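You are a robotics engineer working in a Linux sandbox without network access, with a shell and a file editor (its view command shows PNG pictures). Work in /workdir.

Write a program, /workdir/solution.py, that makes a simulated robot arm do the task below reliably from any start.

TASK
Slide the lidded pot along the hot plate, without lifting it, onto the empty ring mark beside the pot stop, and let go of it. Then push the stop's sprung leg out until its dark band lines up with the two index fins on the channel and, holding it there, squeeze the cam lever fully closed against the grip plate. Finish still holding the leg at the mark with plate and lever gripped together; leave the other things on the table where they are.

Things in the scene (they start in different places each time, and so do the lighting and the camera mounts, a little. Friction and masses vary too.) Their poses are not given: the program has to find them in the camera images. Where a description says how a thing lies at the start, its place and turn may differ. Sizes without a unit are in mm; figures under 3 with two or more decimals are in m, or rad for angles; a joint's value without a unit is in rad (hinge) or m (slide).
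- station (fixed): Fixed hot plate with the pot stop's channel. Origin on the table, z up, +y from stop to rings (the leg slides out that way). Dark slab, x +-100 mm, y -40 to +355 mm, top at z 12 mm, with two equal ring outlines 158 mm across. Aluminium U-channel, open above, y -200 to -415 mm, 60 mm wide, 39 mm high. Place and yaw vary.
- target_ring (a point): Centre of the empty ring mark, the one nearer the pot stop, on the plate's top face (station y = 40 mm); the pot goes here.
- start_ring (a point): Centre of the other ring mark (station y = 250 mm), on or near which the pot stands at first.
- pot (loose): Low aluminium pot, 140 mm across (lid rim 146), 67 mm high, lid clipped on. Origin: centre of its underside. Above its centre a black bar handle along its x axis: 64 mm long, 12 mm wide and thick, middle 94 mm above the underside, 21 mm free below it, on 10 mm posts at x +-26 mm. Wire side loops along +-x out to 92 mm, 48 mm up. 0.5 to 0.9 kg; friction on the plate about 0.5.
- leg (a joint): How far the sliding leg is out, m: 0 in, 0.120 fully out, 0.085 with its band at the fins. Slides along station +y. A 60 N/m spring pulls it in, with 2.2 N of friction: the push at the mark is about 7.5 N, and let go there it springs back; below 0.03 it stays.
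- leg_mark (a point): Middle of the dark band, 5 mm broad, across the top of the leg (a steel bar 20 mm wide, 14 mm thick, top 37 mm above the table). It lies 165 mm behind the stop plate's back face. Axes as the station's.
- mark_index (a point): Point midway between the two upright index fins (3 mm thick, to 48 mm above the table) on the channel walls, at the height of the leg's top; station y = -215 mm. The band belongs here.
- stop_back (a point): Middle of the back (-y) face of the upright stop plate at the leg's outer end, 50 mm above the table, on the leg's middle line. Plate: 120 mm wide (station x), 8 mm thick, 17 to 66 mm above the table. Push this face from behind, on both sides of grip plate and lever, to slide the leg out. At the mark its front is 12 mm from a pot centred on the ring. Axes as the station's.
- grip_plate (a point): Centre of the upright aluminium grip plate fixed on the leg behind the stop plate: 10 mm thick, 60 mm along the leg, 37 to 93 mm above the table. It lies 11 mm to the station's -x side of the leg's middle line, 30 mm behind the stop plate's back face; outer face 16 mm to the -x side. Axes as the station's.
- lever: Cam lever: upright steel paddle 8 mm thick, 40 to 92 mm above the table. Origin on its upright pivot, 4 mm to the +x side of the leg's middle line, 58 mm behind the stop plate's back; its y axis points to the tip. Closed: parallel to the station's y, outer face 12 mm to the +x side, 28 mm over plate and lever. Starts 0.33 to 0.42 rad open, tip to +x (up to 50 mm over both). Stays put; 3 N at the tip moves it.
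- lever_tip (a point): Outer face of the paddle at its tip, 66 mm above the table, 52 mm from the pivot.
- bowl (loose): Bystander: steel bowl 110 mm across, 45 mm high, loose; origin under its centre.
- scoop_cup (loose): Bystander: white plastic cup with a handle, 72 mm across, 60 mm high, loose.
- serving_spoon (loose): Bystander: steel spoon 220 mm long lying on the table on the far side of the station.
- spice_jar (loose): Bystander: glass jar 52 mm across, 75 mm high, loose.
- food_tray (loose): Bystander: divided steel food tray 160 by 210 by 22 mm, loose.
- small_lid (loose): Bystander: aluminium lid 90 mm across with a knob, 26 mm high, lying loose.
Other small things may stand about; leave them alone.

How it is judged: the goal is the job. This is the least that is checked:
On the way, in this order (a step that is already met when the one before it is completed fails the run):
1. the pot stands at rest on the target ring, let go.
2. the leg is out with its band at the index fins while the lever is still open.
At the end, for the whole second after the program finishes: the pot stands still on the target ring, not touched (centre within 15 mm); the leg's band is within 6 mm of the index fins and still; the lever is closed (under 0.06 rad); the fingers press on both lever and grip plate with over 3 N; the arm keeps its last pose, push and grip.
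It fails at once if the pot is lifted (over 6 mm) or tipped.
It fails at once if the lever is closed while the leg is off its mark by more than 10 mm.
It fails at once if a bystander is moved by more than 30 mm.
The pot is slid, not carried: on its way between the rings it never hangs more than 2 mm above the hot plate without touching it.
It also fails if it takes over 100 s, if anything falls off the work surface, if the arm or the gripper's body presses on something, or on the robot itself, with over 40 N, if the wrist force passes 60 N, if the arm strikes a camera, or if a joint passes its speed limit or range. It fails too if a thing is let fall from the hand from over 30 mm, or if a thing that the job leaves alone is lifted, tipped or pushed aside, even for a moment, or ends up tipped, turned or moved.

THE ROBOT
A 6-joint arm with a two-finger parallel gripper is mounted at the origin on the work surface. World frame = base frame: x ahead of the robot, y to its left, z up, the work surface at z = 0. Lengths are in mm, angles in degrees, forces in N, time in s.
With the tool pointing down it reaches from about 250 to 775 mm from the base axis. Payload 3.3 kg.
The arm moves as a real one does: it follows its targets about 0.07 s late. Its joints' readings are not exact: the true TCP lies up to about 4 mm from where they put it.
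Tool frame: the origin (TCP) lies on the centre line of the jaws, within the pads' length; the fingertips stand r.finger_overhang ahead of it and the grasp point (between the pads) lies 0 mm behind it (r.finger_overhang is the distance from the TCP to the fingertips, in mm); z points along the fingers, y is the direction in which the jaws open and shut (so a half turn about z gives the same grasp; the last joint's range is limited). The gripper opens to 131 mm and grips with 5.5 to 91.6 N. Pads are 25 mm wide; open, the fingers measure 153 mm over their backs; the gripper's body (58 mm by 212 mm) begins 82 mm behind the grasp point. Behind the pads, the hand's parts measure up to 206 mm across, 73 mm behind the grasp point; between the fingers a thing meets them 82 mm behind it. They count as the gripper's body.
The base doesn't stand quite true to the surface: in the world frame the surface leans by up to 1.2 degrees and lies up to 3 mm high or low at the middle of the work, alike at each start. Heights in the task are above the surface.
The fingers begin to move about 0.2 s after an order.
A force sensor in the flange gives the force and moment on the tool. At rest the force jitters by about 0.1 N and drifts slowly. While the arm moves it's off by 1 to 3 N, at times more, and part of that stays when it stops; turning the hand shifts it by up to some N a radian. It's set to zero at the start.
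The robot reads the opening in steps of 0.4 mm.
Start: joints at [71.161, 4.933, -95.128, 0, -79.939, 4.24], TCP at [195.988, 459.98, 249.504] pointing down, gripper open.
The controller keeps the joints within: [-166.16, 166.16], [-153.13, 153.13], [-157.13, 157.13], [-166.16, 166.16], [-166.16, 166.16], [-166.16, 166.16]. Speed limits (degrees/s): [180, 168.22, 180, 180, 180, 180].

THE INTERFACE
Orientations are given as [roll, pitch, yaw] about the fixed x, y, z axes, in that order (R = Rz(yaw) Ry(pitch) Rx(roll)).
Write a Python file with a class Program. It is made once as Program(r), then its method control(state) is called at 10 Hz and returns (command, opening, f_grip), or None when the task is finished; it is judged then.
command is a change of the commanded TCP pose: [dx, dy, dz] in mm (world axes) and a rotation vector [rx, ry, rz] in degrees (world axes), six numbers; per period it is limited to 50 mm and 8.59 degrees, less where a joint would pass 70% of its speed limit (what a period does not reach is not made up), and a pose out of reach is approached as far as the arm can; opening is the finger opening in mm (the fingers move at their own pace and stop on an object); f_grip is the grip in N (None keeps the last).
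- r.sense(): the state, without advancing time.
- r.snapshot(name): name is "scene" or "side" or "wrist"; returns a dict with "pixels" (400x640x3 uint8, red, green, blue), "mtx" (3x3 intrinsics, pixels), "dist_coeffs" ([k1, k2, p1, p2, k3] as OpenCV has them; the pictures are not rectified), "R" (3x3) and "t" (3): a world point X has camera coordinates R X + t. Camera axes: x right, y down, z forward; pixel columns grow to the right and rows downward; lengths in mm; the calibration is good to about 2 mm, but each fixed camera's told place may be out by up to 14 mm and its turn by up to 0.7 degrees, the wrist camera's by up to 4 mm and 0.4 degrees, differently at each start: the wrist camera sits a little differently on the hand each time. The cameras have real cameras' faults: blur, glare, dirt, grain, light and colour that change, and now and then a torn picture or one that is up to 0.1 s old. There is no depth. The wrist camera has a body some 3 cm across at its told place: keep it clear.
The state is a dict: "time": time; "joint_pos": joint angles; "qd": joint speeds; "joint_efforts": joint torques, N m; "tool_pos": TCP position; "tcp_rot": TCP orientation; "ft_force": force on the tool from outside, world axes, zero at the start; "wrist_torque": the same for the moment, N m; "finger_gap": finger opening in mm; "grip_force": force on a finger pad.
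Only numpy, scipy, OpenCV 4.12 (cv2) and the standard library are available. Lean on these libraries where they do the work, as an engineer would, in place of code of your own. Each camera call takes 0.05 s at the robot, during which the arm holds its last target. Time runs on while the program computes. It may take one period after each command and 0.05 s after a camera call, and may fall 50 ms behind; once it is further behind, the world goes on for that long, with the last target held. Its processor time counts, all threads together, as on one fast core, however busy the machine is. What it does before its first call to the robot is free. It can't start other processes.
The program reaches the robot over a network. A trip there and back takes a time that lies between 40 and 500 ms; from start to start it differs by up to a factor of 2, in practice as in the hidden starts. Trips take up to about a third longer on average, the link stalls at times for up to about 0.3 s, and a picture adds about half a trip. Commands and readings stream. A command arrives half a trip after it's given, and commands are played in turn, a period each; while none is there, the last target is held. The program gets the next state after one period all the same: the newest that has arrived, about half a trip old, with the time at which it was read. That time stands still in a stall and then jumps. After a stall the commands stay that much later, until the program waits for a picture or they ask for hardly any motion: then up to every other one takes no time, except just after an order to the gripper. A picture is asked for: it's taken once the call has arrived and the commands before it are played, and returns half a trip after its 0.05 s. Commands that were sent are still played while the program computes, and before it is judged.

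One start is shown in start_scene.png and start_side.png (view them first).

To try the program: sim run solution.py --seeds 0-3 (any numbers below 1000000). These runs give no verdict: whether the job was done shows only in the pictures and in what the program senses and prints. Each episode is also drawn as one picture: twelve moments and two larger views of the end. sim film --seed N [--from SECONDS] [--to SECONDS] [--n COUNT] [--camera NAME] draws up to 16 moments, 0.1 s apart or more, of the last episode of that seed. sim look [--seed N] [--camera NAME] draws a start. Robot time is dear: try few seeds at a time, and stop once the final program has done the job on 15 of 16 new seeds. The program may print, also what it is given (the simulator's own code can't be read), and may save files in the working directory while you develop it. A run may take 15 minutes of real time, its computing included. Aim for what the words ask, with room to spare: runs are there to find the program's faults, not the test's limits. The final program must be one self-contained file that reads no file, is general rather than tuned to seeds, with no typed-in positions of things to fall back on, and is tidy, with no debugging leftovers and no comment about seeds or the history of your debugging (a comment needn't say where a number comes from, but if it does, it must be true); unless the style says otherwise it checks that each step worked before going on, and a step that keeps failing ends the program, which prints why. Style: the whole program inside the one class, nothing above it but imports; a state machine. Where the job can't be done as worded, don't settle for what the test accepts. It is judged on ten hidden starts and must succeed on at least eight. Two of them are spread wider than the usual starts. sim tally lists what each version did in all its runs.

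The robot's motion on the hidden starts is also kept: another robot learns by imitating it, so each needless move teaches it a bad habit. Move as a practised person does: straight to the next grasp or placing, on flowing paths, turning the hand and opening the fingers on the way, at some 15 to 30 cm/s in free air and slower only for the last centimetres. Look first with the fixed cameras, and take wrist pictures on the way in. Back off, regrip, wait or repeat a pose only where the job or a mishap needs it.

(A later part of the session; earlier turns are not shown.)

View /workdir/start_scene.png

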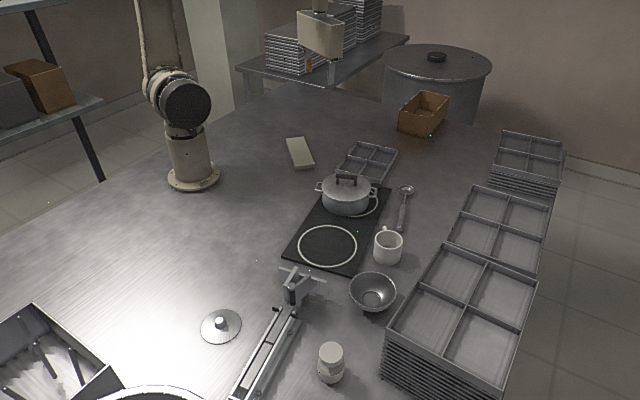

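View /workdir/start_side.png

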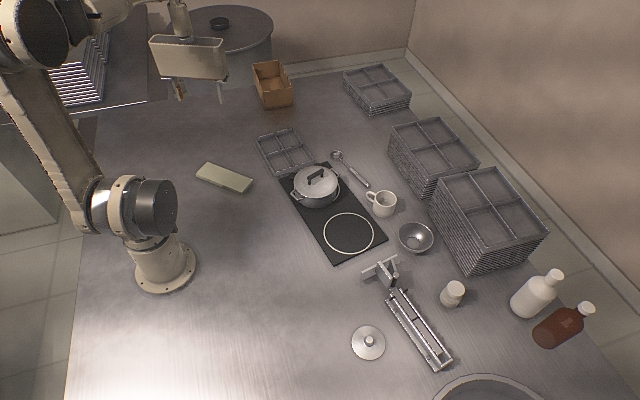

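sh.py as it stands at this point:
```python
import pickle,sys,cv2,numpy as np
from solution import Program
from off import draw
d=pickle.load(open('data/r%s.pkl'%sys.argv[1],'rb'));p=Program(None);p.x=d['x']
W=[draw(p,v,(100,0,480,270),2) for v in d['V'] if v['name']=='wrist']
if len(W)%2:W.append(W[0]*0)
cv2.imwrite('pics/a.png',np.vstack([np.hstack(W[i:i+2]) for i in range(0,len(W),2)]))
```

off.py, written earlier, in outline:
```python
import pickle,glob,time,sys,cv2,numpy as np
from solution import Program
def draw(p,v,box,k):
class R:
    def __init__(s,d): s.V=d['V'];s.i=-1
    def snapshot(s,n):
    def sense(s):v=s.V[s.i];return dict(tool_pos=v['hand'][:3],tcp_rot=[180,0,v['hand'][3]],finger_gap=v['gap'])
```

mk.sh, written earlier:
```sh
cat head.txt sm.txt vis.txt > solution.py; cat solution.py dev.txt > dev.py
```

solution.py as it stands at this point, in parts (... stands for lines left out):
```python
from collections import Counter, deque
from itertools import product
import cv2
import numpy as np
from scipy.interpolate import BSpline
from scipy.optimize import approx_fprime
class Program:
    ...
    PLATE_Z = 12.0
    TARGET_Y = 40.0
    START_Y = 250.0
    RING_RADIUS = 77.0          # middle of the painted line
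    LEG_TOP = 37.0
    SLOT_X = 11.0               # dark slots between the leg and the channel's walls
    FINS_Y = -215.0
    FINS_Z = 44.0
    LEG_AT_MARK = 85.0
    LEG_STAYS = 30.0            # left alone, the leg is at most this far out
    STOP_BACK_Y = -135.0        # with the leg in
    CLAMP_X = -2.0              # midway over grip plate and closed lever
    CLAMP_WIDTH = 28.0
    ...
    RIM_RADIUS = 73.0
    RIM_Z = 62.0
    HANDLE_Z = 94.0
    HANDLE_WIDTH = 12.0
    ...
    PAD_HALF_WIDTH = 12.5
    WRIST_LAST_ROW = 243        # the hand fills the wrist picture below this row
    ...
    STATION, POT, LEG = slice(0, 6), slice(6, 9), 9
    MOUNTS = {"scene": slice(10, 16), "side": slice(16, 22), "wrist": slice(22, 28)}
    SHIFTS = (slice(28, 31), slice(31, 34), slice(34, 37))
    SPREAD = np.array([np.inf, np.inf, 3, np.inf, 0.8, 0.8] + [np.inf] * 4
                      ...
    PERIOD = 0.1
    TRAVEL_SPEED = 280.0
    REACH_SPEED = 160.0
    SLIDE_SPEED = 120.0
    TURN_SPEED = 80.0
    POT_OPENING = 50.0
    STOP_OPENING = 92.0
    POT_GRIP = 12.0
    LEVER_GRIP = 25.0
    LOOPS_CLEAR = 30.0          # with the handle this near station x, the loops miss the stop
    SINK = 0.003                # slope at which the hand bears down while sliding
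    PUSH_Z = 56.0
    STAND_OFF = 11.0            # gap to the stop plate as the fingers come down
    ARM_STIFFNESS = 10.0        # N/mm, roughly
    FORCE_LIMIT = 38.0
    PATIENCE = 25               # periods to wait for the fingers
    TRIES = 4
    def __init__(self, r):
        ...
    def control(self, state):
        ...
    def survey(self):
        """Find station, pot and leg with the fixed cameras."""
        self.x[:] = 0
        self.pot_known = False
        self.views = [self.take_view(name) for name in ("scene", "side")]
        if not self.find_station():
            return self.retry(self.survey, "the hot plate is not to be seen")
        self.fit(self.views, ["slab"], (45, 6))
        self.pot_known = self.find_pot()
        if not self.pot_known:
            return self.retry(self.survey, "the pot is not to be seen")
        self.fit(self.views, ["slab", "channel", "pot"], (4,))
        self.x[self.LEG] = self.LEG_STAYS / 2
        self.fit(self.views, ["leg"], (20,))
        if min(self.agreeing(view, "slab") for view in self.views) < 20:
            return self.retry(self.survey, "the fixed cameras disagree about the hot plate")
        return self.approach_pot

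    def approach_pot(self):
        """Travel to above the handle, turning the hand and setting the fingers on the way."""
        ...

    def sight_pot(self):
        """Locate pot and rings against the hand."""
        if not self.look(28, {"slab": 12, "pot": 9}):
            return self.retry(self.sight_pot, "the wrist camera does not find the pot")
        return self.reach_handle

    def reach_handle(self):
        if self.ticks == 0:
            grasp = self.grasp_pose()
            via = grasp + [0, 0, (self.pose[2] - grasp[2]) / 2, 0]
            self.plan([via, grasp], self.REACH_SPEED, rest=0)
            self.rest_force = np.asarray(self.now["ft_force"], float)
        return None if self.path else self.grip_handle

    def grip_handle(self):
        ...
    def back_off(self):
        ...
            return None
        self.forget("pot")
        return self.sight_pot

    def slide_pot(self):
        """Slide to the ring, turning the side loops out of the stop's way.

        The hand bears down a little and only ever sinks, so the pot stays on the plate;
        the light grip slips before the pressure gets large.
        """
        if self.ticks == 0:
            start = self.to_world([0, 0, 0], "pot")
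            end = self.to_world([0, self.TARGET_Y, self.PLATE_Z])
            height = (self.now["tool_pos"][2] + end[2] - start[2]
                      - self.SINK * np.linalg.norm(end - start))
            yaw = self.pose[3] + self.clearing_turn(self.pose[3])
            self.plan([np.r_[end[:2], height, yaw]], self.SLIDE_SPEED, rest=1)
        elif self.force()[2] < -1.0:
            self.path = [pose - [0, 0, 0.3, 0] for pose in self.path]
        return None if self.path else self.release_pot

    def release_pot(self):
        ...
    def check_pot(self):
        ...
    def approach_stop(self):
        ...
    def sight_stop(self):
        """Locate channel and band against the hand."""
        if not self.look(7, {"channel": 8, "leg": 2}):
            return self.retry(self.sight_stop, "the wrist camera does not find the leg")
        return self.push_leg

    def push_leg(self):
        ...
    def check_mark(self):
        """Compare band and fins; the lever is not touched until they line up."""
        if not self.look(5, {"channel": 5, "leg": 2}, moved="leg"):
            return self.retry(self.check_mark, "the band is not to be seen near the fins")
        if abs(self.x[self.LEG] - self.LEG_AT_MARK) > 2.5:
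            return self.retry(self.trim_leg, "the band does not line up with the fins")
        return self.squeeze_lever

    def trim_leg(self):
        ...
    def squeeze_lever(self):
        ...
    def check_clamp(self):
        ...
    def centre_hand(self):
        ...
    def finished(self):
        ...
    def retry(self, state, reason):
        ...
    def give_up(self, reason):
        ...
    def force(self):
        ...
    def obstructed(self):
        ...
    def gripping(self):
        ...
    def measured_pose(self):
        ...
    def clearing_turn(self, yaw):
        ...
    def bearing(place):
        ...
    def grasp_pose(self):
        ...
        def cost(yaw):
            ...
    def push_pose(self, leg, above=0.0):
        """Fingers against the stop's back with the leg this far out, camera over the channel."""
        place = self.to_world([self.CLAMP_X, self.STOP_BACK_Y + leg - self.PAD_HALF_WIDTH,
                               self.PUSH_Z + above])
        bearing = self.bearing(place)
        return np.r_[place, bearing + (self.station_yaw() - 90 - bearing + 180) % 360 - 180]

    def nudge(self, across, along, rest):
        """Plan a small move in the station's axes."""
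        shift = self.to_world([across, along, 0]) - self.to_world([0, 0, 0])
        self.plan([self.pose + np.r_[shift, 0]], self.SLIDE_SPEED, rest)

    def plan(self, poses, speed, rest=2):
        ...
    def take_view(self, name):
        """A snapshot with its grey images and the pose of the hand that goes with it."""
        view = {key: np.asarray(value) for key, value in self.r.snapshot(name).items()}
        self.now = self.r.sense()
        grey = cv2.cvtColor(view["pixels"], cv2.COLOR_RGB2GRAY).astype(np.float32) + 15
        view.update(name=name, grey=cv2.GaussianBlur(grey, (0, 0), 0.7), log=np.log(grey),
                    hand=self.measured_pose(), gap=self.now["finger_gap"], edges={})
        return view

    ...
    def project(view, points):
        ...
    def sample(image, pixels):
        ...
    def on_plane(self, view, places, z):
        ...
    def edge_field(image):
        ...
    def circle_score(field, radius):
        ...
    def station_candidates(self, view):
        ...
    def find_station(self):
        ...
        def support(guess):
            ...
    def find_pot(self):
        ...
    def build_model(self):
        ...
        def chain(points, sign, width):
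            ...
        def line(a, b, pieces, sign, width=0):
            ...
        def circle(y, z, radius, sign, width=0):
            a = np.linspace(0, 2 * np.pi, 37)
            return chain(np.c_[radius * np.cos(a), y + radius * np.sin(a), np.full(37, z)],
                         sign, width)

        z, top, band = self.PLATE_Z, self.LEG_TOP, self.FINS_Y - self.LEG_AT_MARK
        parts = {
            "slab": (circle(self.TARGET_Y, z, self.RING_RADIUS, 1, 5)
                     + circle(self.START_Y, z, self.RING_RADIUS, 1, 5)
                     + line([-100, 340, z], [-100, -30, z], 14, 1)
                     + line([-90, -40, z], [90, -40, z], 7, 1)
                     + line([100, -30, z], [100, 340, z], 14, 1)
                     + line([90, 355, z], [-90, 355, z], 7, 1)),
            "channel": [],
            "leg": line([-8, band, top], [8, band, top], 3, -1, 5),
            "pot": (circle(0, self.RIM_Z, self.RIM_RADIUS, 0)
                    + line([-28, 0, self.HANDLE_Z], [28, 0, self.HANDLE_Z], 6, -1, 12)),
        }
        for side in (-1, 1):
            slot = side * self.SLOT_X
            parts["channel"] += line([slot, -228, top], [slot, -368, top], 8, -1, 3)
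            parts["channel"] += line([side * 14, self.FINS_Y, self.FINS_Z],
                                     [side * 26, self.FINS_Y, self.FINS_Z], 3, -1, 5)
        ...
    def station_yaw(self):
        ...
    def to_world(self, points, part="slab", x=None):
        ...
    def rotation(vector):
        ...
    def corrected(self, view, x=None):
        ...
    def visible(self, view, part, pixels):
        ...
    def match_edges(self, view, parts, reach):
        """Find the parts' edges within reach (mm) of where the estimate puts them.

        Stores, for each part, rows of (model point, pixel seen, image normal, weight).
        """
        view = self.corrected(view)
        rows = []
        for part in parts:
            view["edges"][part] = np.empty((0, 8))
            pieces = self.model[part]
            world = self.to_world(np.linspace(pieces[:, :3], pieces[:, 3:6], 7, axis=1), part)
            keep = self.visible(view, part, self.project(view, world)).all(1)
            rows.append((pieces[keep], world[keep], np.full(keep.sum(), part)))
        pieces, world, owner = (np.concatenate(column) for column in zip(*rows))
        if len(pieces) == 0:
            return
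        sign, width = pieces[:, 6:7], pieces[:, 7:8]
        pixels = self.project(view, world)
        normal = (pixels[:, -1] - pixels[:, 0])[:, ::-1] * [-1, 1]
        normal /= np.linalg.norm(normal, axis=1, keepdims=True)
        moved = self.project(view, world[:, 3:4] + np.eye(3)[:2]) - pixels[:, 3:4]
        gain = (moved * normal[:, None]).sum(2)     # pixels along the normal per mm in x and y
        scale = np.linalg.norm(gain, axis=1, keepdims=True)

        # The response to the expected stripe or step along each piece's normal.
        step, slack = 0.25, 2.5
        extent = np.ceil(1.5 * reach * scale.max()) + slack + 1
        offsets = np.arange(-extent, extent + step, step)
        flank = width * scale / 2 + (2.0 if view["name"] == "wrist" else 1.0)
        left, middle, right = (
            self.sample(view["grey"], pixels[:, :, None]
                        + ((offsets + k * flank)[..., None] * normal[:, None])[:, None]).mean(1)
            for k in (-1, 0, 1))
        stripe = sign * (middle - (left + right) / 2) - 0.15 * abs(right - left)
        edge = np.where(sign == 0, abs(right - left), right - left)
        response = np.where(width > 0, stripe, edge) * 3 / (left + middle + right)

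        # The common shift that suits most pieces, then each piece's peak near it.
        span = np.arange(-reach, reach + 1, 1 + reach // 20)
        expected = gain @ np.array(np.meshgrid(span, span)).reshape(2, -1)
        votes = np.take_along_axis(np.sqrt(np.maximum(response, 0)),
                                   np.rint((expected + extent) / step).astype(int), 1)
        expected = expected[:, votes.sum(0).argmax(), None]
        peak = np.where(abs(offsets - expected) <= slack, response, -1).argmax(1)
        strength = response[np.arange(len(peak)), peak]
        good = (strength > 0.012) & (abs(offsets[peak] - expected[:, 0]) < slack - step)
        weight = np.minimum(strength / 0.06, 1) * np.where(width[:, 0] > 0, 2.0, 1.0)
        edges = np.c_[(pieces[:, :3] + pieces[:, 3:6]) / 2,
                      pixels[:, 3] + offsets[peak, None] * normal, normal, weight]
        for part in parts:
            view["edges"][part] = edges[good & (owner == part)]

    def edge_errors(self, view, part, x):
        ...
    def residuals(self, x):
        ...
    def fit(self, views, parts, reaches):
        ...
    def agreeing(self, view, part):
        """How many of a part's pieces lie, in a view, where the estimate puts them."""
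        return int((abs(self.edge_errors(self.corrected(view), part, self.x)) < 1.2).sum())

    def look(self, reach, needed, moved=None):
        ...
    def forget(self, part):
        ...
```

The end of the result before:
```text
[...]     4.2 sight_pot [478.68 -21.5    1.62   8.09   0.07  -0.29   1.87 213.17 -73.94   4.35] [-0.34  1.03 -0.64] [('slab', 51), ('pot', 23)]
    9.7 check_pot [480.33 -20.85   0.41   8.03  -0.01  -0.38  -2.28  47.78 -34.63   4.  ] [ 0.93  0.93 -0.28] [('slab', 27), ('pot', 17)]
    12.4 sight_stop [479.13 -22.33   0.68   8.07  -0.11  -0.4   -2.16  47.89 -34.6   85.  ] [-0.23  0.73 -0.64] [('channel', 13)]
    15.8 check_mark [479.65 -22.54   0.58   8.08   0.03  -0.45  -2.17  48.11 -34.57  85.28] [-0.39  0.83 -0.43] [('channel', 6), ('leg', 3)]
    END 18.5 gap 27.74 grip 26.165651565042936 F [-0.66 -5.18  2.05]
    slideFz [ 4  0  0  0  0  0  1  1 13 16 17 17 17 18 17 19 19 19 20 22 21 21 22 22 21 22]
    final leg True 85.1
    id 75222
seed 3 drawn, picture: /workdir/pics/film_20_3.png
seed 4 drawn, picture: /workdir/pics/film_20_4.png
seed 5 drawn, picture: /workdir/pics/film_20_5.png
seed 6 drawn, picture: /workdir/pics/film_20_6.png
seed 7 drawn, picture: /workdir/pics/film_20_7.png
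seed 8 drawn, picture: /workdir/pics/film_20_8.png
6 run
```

```bash
cd /workdir; python3 sh.py 27062; python3 - <<'E'
import pickle,glob,numpy as np,cv2
from solution import Program
np.set_printoptions(precision=1,suppress=True)
T=[]
for f in sorted(glob.glob('data/r*.pkl')):
    d=pickle.load(open(f,'rb'));p=Program(None);p.x=x=d['x'];col=[]
    v=[v for v in d['V'] if v['state']=='check_pot'][0];i=[u is v for u in d['V']].index(True);x1=d['X'][i]
    print(f,'hand in aim frame',(v['hand'][:3]-x1[:3])@p.rotation([0,0,x1[3]]),'pot',x[6:8],'shifts',x[28:])
    for st,(y0,y1) in(('sight_stop',(-420,-190)),('check_mark',(-290,-190))):
        v=[v for v in d['V'] if v['state']==st][0]
        X,Y=np.meshgrid(np.arange(-36,36,1/3),np.arange(y0,y1,1/3))
        im=p.sample(v['pixels'],p.project(p.corrected(v),p.to_world(np.dstack([X,Y,X*0+37]))))
        im=cv2.normalize(im,None,0,255,cv2.NORM_MINMAX);im[::15,[108-33,108+33]]=(255,0,0);col.append(im)
    T.append(np.vstack(col))
cv2.imwrite('pics/b.png',np.hstack(T)[...,::-1])
E
```

View /workdir/pics/a.png

View /workdir/pics/b.png

```text
data/r10258.pkl hand in aim frame [ -0.8  40.1 105.1] pot [ 2.9 44. ] shifts [-0.1  2.1  0.5  0.4 -0.4 -0.4  0.1 -0.7 -0.4]
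data/r10375.pkl hand in aim frame [ -0.4  40.3 105.3] pot [ 1.6 45.9] shifts [-0.5  0.6  0.1  0.3 -0.3  0.8 -0.1 -0.4 -0.4]
data/r27062.pkl hand in aim frame [ -1.   40.2 104.9] pot [-2.9 45.5] shifts [-0.7  0.9 -0.2  1.  -0.6 -0.1  0.   0.   0. ]
data/r34285.pkl hand in aim frame [ -0.3  41.4 104.5] pot [ 1.  45.5] shifts [-0.4 -0.1 -0.3  0.3  0.   0.6 -0.3  1.1 -0.5]
data/r36621.pkl hand in aim frame [ -0.4  40.1 105.7] pot [-2.1 44.5] shifts [-0.3  0.3 -0.4  0.5 -0.4  0.4  0.1  0.3 -0.4]
data/r65999.pkl hand in aim frame [ -1.   40.1 105. ] pot [ 2.6 42.4] shifts [-0.2  0.6  0.   0.2 -0.6  0.7  0.5  0.4 -0.7]
data/r73391.pkl hand in aim frame [ -1.   40.6 104.5] pot [ 2.7 45.6] shifts [-0.2  0.5  0.  -0.6 -0.6  0.8  0.4 -0.6 -0.6]
data/r75222.pkl hand in aim frame [ -0.7  40.2 105.8] pot [-2.1 48.1] shifts [-0.9  1.4  0.7  0.4 -0.2 -0.6 -0.1  0.2 -0.3]
data/r94109.pkl hand in aim frame [ -1.4  40.6 105.1] pot [-3.1 43.3] shifts [-0.7  0.3  0.4  0.7 -0.4  0.   0.7  0.6 -0.7]
```

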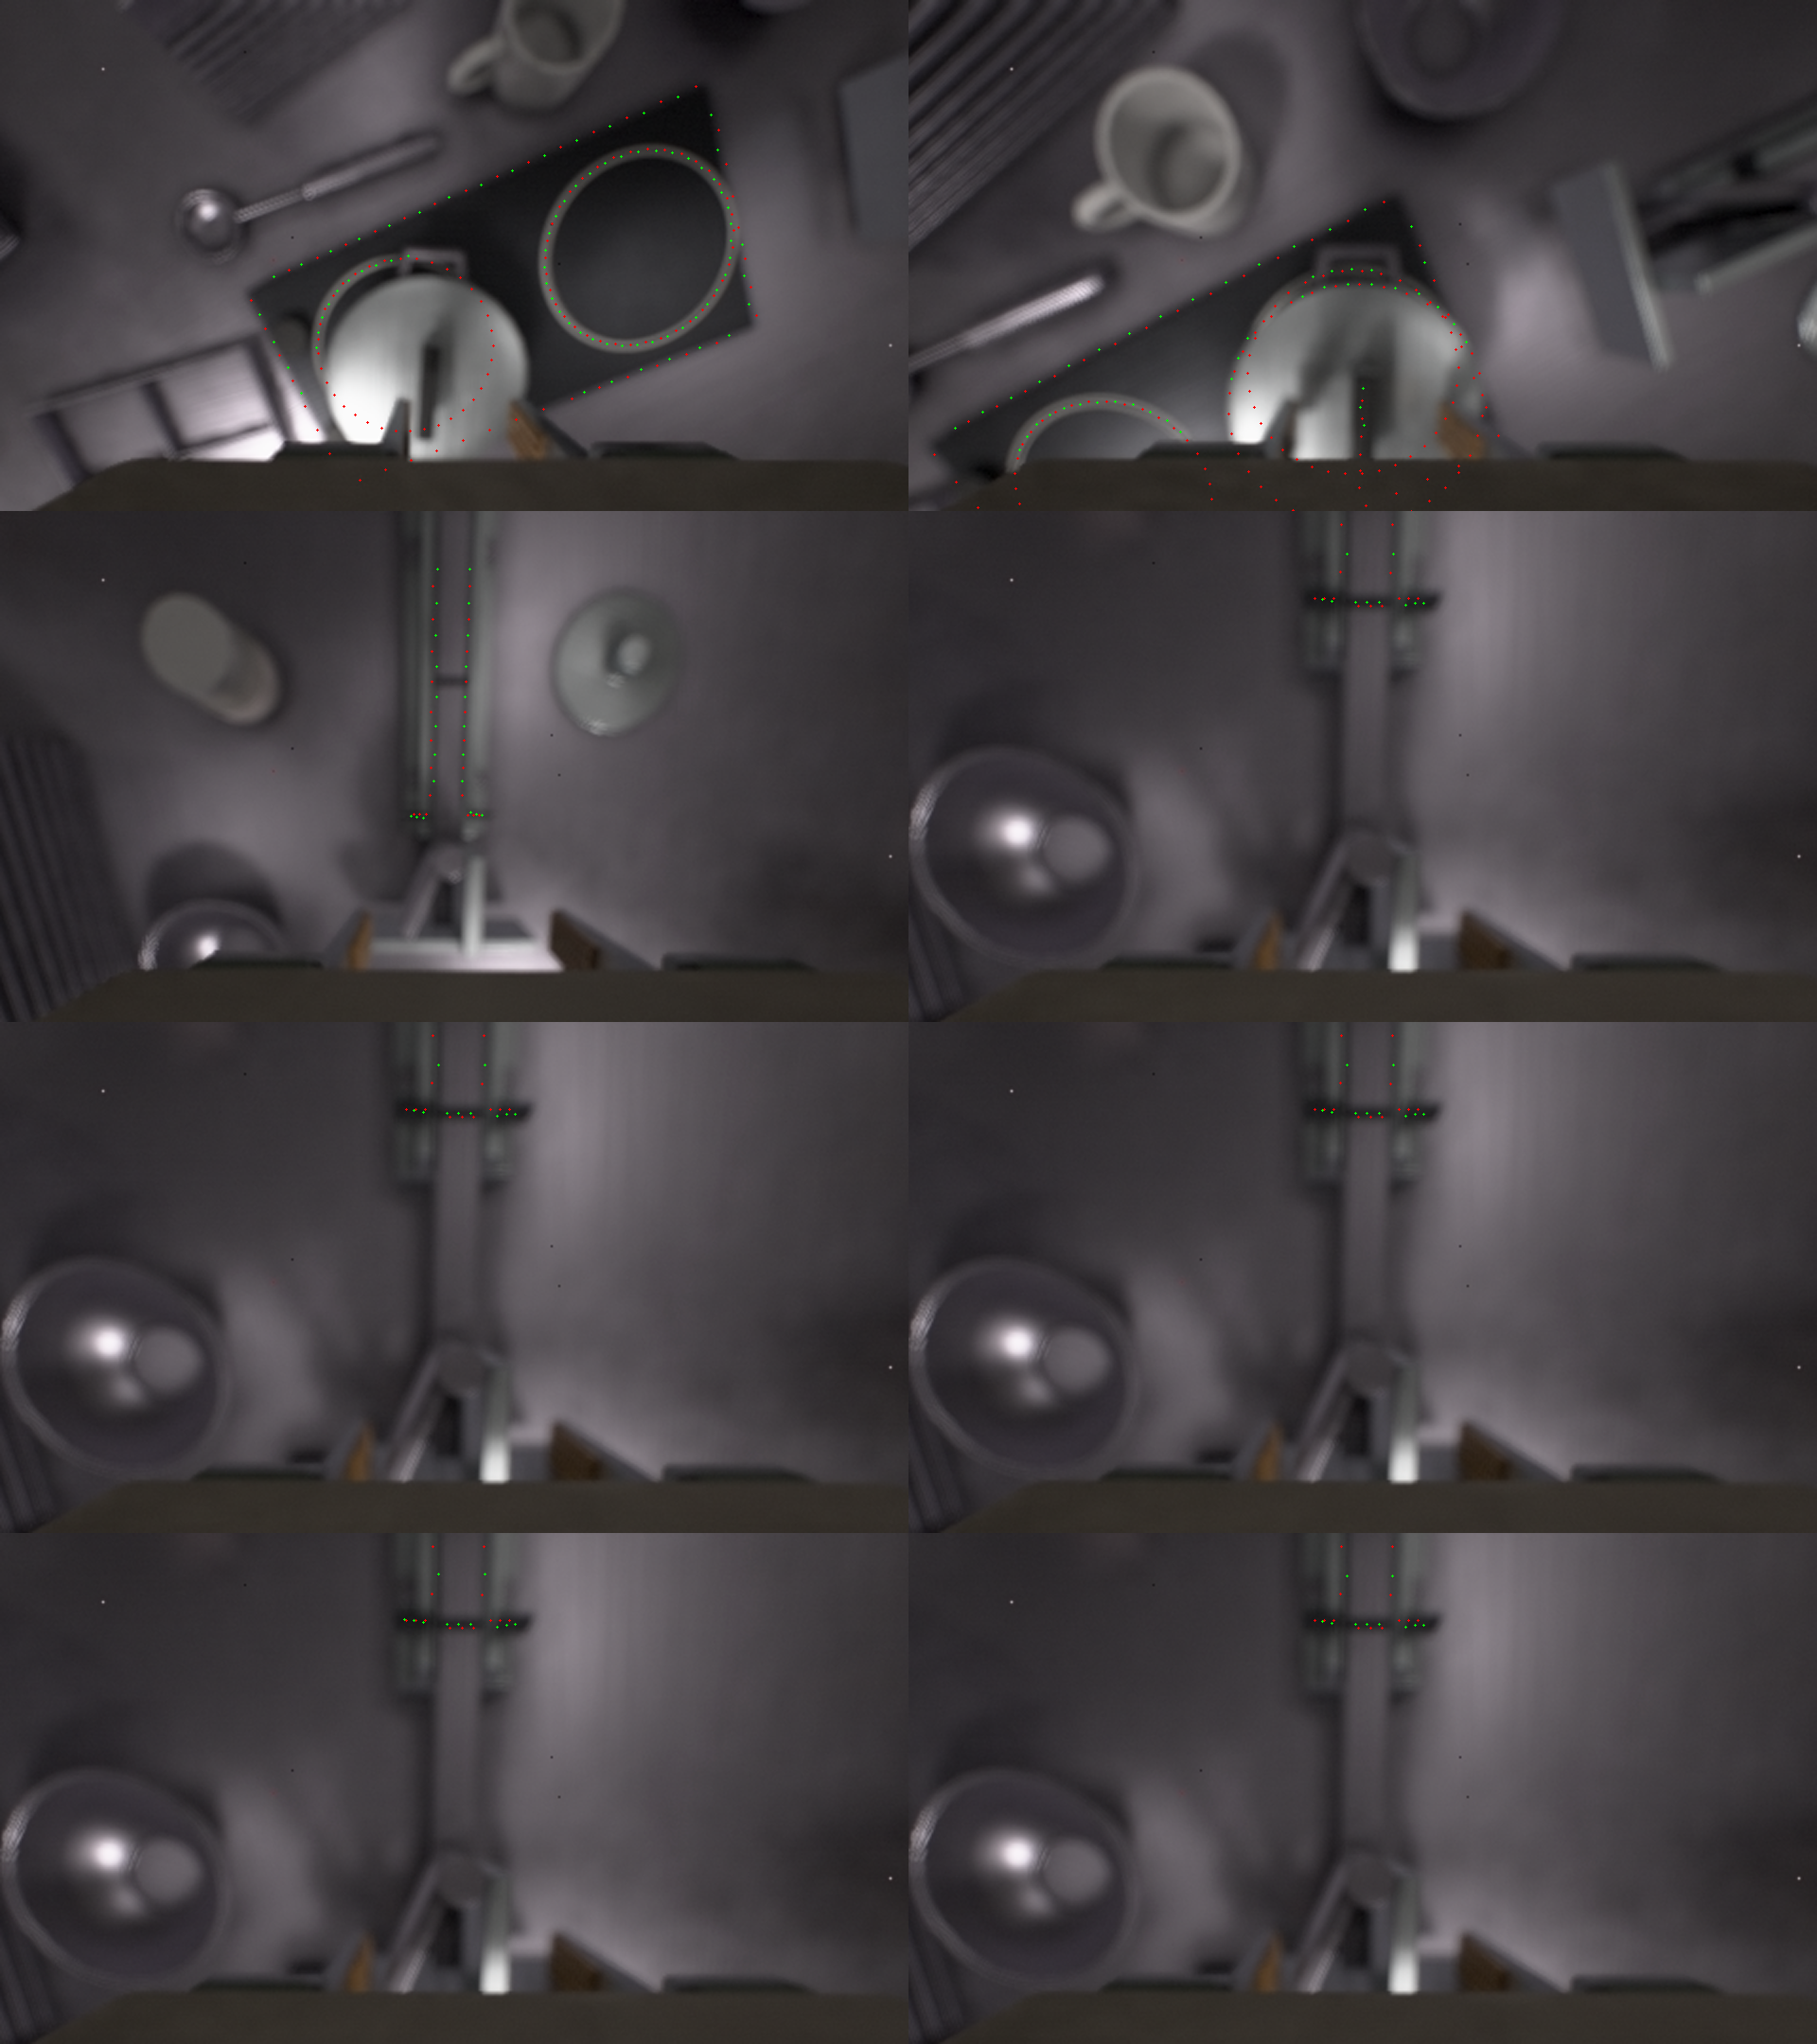

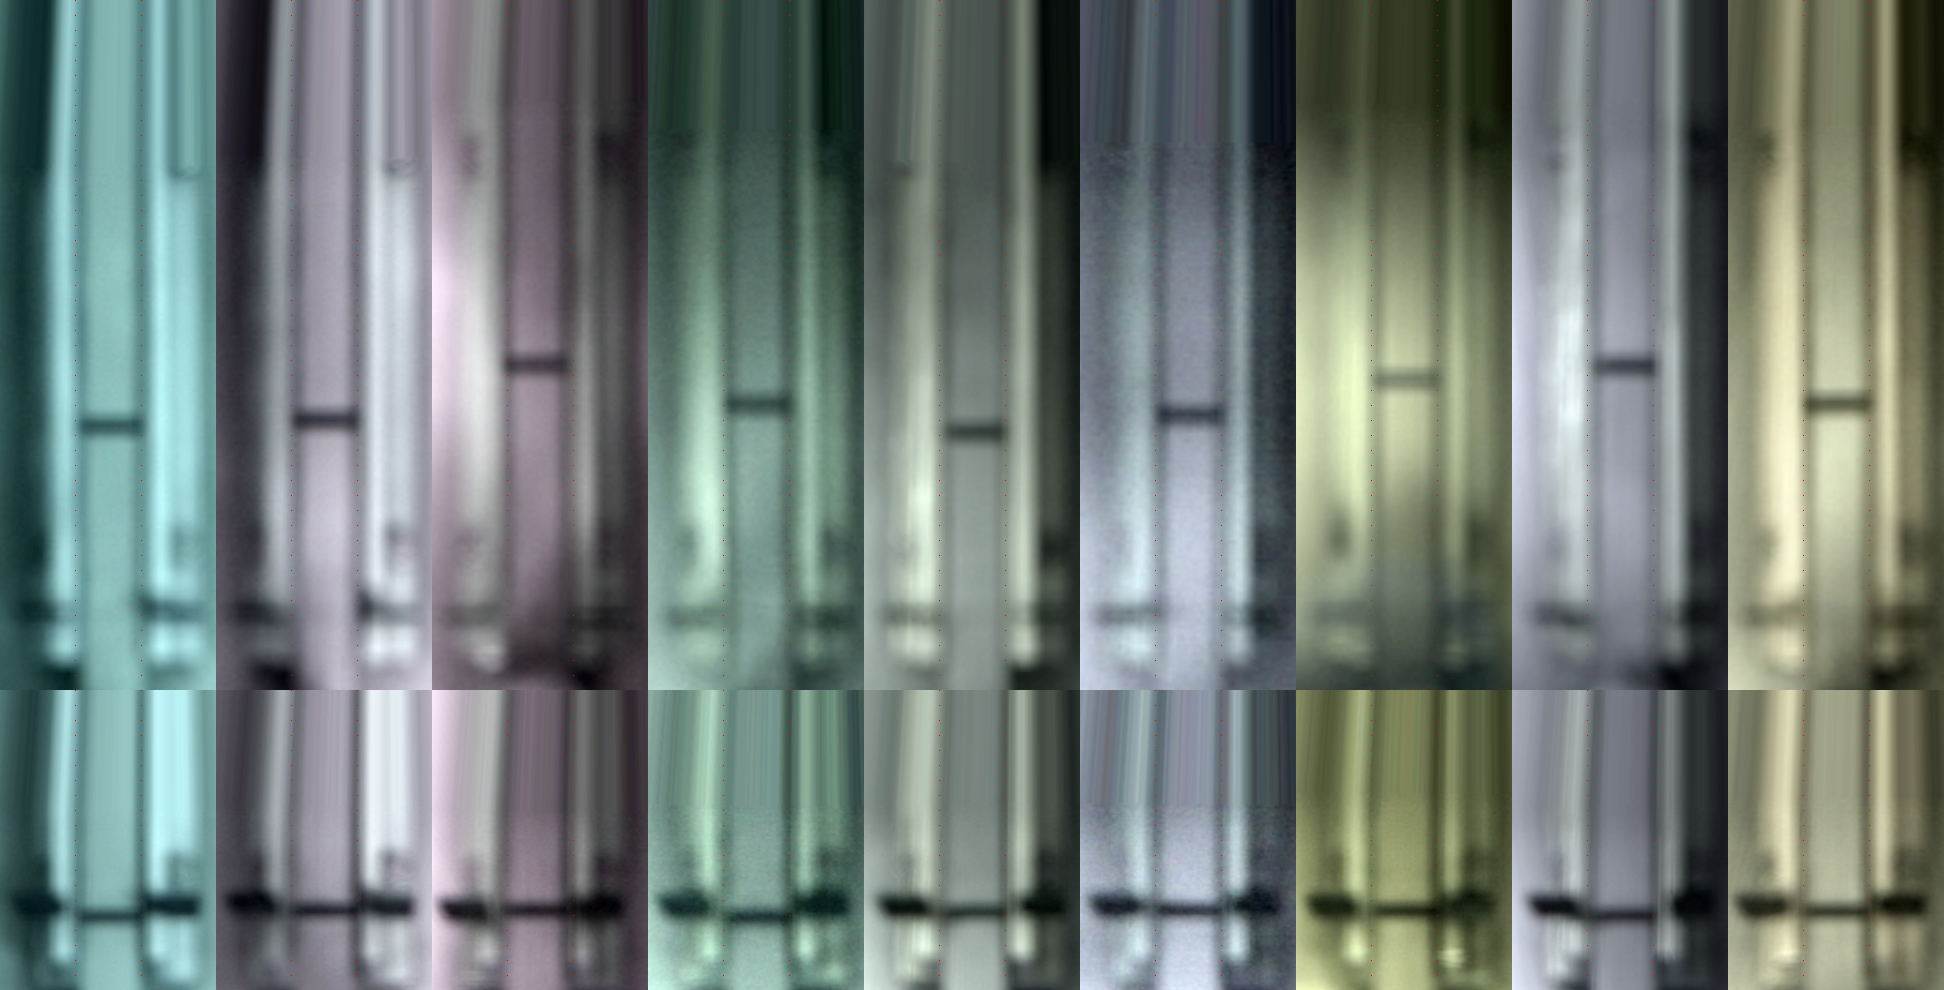

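```bash
cd /workdir; python3 - <<'E'
def R(a,b):
    global s
    assert a in s,a
    s=s.replace(a,b)
s=open('vis.txt').read()
R('''        return int((abs(self.edge_errors(self.corrected(view), part, self.x)) < 1.2).sum())''','''        errors = self.edge_errors(self.corrected(view), part, self.x)
        return int((abs(errors) < view["blur"]).sum())''')
R('''gap=self.now["finger_gap"], edges={})''','''gap=self.now["finger_gap"],
                    blur=2.0 if name == "wrist" else 1.0, edges={})''')
R('(2.0 if view["name"] == "wrist" else 1.0)','view["blur"]')
R('''            "channel": [],
''','''            "channel": [],
            "fins": [],
''')
R('''            parts["channel"] += line([side * 14, self.FINS_Y, self.FINS_Z],
                                     [side * 26, self.FINS_Y, self.FINS_Z], 3, -1, 5)''','''            parts["fins"] += line([side * 15, self.FINS_Y, self.FINS_Z],
                                  [side * 27, self.FINS_Y, self.FINS_Z], 3, -1, 5)''')
open('vis.txt','w').write(s)
s=open('sm.txt').read()
R('["slab", "channel", "pot"]','["slab", "channel", "fins", "pot"]')
R('''        if min(self.agreeing(view, "slab") for view in self.views) < 20:
            return self.retry(self.survey, "the fixed cameras disagree about the hot plate")
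''','''        if min(self.agreeing(view, "slab") for view in self.views) < 20:
            return self.retry(self.survey, "the fixed cameras disagree about the hot plate")
        for part, count in (("pot", 30), ("leg", 2)):
            if sum(self.agreeing(view, part) for view in self.views) < count:
                return self.retry(self.survey, f"the {part} is not to be seen")
''')
R('{"channel": 8, "leg": 2}','{"channel": 5, "fins": 0, "leg": 2}')
R('{"channel": 5, "leg": 2}','{"channel": 0, "fins": 3, "leg": 2}')
a=s.index('            start = self.to_world([0, 0, 0], "pot")');b=s.index('        elif self.force()[2]')
s=s[:a]+'''            way = self.to_world([0, self.TARGET_Y, self.PLATE_Z]) - self.to_world([0, 0, 0], "pot")
            length = np.linalg.norm(way)
            way = way * (1 + self.DRAG_LAG / length) - [0, 0, self.SINK * length]
            self.plan([self.pose + np.r_[way, self.clearing_turn(self.pose[3])]],
                      self.SLIDE_SPEED, rest=1)
            self.raise_path(np.clip(self.now["tool_pos"][2] - self.pose[2], -1.0, 0.7))
'''+s[b:]
R('self.path = [pose - [0, 0, 0.3, 0] for pose in self.path]','self.raise_path(-0.3)')
R('''        The hand bears down a little and only ever sinks, so the pot stays on the plate;
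        the light grip slips before the pressure gets large.''','''        From the height at which it gripped, the hand bears down a little, and it sinks further
        if it feels the pot's weight. The light grip slips before the pressure gets large.''')
R('''    def nudge(''','''    def raise_path(self, height):
        self.path = [pose + [0, 0, height, 0] for pose in self.path]

    def nudge(''')
R('''    PUSH_Z =''','''    DRAG_LAG = 3.0              # how far the arm gives way to the pot's drag
    PUSH_Z =''')
R('SINK = 0.003','SINK = 0.002')
R('''    def reach_handle(self):
''','''    def reach_handle(self):
        """Come down astride the handle; the fingers react late, so the grip is ordered early."""
''')
R('None if self.path else self.grip_handle','None if len(self.path) > 1 else self.grip_handle')
open('sm.txt','w').write(s)
s=open('dev.txt').read();R("{'channel':5,'leg':2}","{'channel':0,'fins':3,'leg':2}");open('dev.txt','w').write(s)
E
sh mk.sh; OMP_NUM_THREADS=1 python3 off.py data/r*.pkl | sed -E 's/\[ *[-0-9.]+ +[-0-9.]+ +[-0-9.]+ +[-0-9.]+ +[-0-9.]+ +[-0-9.]+ /[/'
cat > marg.py <<'E'
from off import *
for f in sorted(glob.glob('data/r*.pkl')):
    d=pickle.load(open(f,'rb'));p=Program(R(d));S=[]
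    cs=p.circle_score
    p.circle_score=lambda a,b:(S.append(cs(a,b)),S[-1])[1]
    p.survey();s=S[-1];pk=np.sort(s[s==cv2.dilate(s,np.ones((11,11)))])[::-1][:2]
    print(f,'pot',pk,'station',[np.sort([c[0] for c in p.station_candidates(v)])[::-1][:3] for v in p.views])
E
python3 marg.py
```

```text
data/r10258.pkl
survey > approach_pot 0.33 [ -1.02 241.34 -72.79  23.24] [0. 0. 0.] 1.0 [('slab', 60), ('channel', 16), ('fins', 6), ('pot', 37), ('leg', 3)]
sight_pot > reach_handle 0.19 [ -0.14 241.3  -72.63  23.3 ] [-0.55 -0.07 -0.46] 1.4 [('slab', 54), ('pot', 27)]
check_pot > approach_stop 0.15 [  2.79  43.59 -34.9   23.22] [0.91 0.18 0.04] 1.1 [('slab', 24), ('pot', 17)]
sight_stop > push_leg 0.18 [  2.7   44.   -34.76  22.73] [-1.35 -0.75 -0.32] 2.3 [('channel', 13), ('fins', 6), ('leg', 3)]
check_mark > squeeze_lever 0.18 [  2.72  44.02 -34.71  85.26] [-0.88 -0.52 -0.17] 1.8 [('channel', 2), ('fins', 6), ('leg', 3)]
data/r10375.pkl
survey > approach_pot 0.31 [-13.31 237.84 -19.95  21.69] [0. 0. 0.] 0.7 [('slab', 63), ('channel', 16), ('fins', 6), ('pot', 40), ('leg', 3)]
sight_pot > reach_handle 0.19 [-13.1  238.83 -17.07  21.56] [-0.05  0.21 -0.62] 0.8 [('slab', 75), ('pot', 22)]
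check_pot > approach_stop 0.15 [  1.68  45.6  -19.34  21.78] [ 0.27  0.19 -0.87] 0.9 [('slab', 31), ('pot', 12)]
sight_stop > push_leg 0.19 [  1.61  46.04 -19.03  21.08] [-1.05 -0.29 -1.08] 1.0 [('channel', 13), ('fins', 6), ('leg', 3)]
check_mark > squeeze_lever 0.21 [   1.56  45.88 -19.18  83.3 ] [-1.19 -0.2  -0.68] 1.0 [('channel', 2), ('fins', 6), ('leg', 3)]
data/r27062.pkl
survey > approach_pot 0.3 [-16.54 235.56 -23.26   2.52] [0. 0. 0.] 0.9 [('slab', 70), ('channel', 16), ('fins', 6), ('pot', 41), ('leg', 3)]
sight_pot > reach_handle 0.18 [-15.9  236.9  -26.64   2.3 ] [-0.69 -0.21  0.48] 1.1 [('slab', 73), ('pot', 26)]
check_pot > approach_stop 0.14 [   -3.15  45.15 -26.63   2.79] [-1.06 -0.24  0.63] 1.2 [('slab', 32), ('pot', 15)]
sight_stop > push_leg 0.18 [ -3.07  45.32 -26.58   1.55] [-0.79 -0.86  0.27] 1.0 [('channel', 13), ('fins', 6), ('leg', 3)]
check_mark > trim_leg 0.2 [ -3.01  45.32 -26.42  81.82] [-0.05 -1.43  0.54] 1.0 [('channel', 2), ('fins', 5), ('leg', 3)]
check_mark > trim_leg 0.18 [ -2.96  45.32 -26.4   82.09] [-0.12 -1.42  0.53] 1.0 [('channel', 2), ('fins', 6), ('leg', 3)]
check_mark > trim_leg 0.18 [ -2.96  45.31 -26.4   81.97] [-0.08 -1.37  0.56] 1.0 [('channel', 2), ('fins', 5), ('leg', 3)]
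Stopped: the band does not line up with the fins.
check_mark > finished 0.18 [ -2.96  45.31 -26.4   81.85] [-0.   -1.44  0.54] 1.0 [('channel', 2), ('fins', 5), ('leg', 3)]
data/r34285.pkl
survey > approach_pot 0.37 [  -3.52 239.61 -95.19  16.56] [0. 0. 0.] 0.7 [('slab', 54), ('channel', 16), ('fins', 6), ('pot', 36), ('leg', 3)]
sight_pot > reach_handle 0.18 [ -3.85 241.05 -93.46  16.24] [-0.23 -0.55 -0.48] 0.9 [('slab', 24), ('pot', 22)]
check_pot > approach_stop 0.15 [  1.31  45.55  26.55  16.31] [-1.5   0.09 -0.21] 0.9 [('slab', 55), ('pot', 22)]
sight_stop > push_leg 0.17 [  0.94  45.48  26.42  14.68] [-1.34  1.11 -0.06] 1.0 [('channel', 14), ('fins', 6), ('leg', 3)]
check_mark > squeeze_lever 0.17 [  1.33  45.57  26.63  85.59] [-1.46  0.17  0.26] 1.1 [('channel', 2), ('fins', 6), ('leg', 3)]
data/r36621.pkl
survey > approach_pot 0.3 [-10.5  187.91  84.37  25.55] [0. 0. 0.] 0.9 [('slab', 65), ('channel', 16), ('fins', 6), ('pot', 25), ('leg', 3)]
sight_pot > reach_handle 0.16 [-10.77 189.54  88.1   25.44] [ 0.29 -1.22  0.39] 1.1 [('slab', 40), ('pot', 28)]
check_pot > approach_stop 0.13 [ -2.17  44.7   29.58  25.29] [ 0.02 -1.33  0.68] 1.1 [('slab', 55), ('pot', 20)]
sight_stop > push_leg 0.17 [ -2.13  44.66  29.59  24.4 ] [ 0.54 -0.48  0.89] 1.2 [('channel', 7), ('fins', 6), ('leg', 3)]
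check_mark > squeeze_lever 0.16 [ -2.22  44.74  29.63  83.62] [ 0.32 -0.84  1.36] 1.2 [('channel', 2), ('fins', 6), ('leg', 3)]
data/r65999.pkl
survey > approach_pot 0.29 [ 15.94 245.24   2.26  19.71] [0. 0. 0.] 0.8 [('slab', 71), ('channel', 16), ('fins', 6), ('pot', 32), ('leg', 3)]
sight_pot > reach_handle 0.16 [ 16.02 245.68   1.35  19.69] [ 0.36  0.33 -0.68] 0.9 [('slab', 43), ('pot', 27)]
check_pot > approach_stop 0.13 [  2.74  42.01   1.29  19.72] [ 0.56  0.31 -0.82] 0.9 [('slab', 42), ('pot', 20)]
sight_stop > push_leg 0.17 [  2.61  42.27   1.28  18.54] [-0.11  0.49 -0.9 ] 1.0 [('channel', 16), ('fins', 6), ('leg', 3)]
check_mark > squeeze_lever 0.16 [  2.65  42.21   1.27  83.47] [-0.19 -0.26 -0.59] 1.0 [('channel', 2), ('fins', 6), ('leg', 3)]
data/r73391.pkl
survey > approach_pot 0.29 [  5.2  271.27  -0.52   8.47] [0. 0. 0.] 0.7 [('slab', 59), ('channel', 16), ('fins', 6), ('pot', 33), ('leg', 3)]
sight_pot > reach_handle 0.17 [   4.58 272.46  -1.05   8.22] [ 0.48  0.46 -0.4 ] 1.1 [('slab', 56), ('pot', 23)]
check_pot > approach_stop 0.13 [  2.26  45.28  -7.3    8.54] [0.22 0.26 0.28] 1.2 [('slab', 33), ('pot', 15)]
sight_stop > push_leg 0.2 [  2.09  45.36  -7.43   7.67] [-0.95  1.99  0.5 ] 1.2 [('channel', 16), ('fins', 6), ('leg', 3)]
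check_mark > squeeze_lever 0.2 [  2.16  45.33  -7.7   83.2 ] [-1.    1.45  0.98] 1.3 [('channel', 2), ('fins', 4), ('leg', 3)]
data/r75222.pkl
survey > approach_pot 0.34 [  1.43 213.41 -73.67   4.41] [0. 0. 0.] 0.8 [('slab', 68), ('channel', 16), ('fins', 6), ('pot', 39), ('leg', 3)]
sight_pot > reach_handle 0.2 [   1.91 213.22 -73.23   4.34] [-0.32  0.99 -0.6 ] 1.7 [('slab', 52), ('pot', 24)]
check_pot > approach_stop 0.16 [ -2.35  47.48 -33.25   4.08] [ 0.96  0.86 -0.35] 1.3 [('slab', 34), ('pot', 18)]
sight_stop > push_leg 0.2 [ -2.24  47.59 -33.15   2.5 ] [-0.29  0.72 -0.67] 1.3 [('channel', 8), ('fins', 6), ('leg', 3)]
check_mark > squeeze_lever 0.19 [ -2.25  47.81 -33.17  85.27] [-0.39  0.83 -0.43] 1.3 [('channel', 2), ('fins', 6), ('leg', 3)]
data/r94109.pkl
survey > approach_pot 0.3 [ -7.31 166.36 -10.16  16.39] [0. 0. 0.] 1.2 [('slab', 62), ('channel', 16), ('fins', 6), ('pot', 36), ('leg', 3)]
sight_pot > reach_handle 0.2 [ -6.76 166.68 -10.27  16.27] [-0.42  0.01  0.13] 1.5 [('slab', 66), ('pot', 24)]
check_pot > approach_stop 0.16 [  -2.2   44.92 -11.71  16.28] [-0.37  0.05  0.03] 1.8 [('slab', 30), ('pot', 15)]
check_pot > approach_stop 0.18 [ -2.82  43.44 -10.34  16.29] [-0.43  0.03 -0.01] 1.8 [('slab', 28), ('pot', 18)]
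sight_stop > push_leg 0.22 [   -2.99  43.49 -10.42  14.93] [-0.02  1.56  0.33] 1.6 [('channel', 16), ('fins', 6), ('leg', 3)]
check_mark > squeeze_lever 0.2 [ -2.78  43.48 -10.34  83.86] [0.33 1.04 0.39] 1.8 [('channel', 2), ('fins', 6), ('leg', 3)]
data/r10258.pkl pot [0.75 0.29] station [array([0.84, 0.46, 0.41]), array([0.9 , 0.49, 0.36])]
data/r10375.pkl pot [0.69 0.29] station [array([0.82, 0.39, 0.37]), array([0.84, 0.55, 0.48])]
data/r27062.pkl pot [0.67 0.26] station [array([0.77, 0.42, 0.42]), array([0.89, 0.64, 0.44])]
data/r34285.pkl pot [0.63 0.29] station [array([0.89, 0.47, 0.4 ]), array([0.84, 0.47, 0.42])]
data/r36621.pkl pot [0.7  0.29] station [array([0.83, 0.52, 0.45]), array([0.88, 0.52, 0.37])]
data/r65999.pkl pot [0.54 0.3 ] station [array([0.86, 0.37, 0.36]), array([0.9 , 0.41, 0.38])]
data/r73391.pkl pot [0.6  0.26] station [array([0.86, 0.43, 0.42]), array([0.77, 0.41, 0.37])]
data/r75222.pkl pot [0.69 0.26] station [array([0.85, 0.37, 0.34]), array([0.9 , 0.47, 0.36])]
data/r94109.pkl pot [0.74 0.25] station [array([0.64, 0.51, 0.43]), array([0.89, 0.62, 0.4 ])]
```

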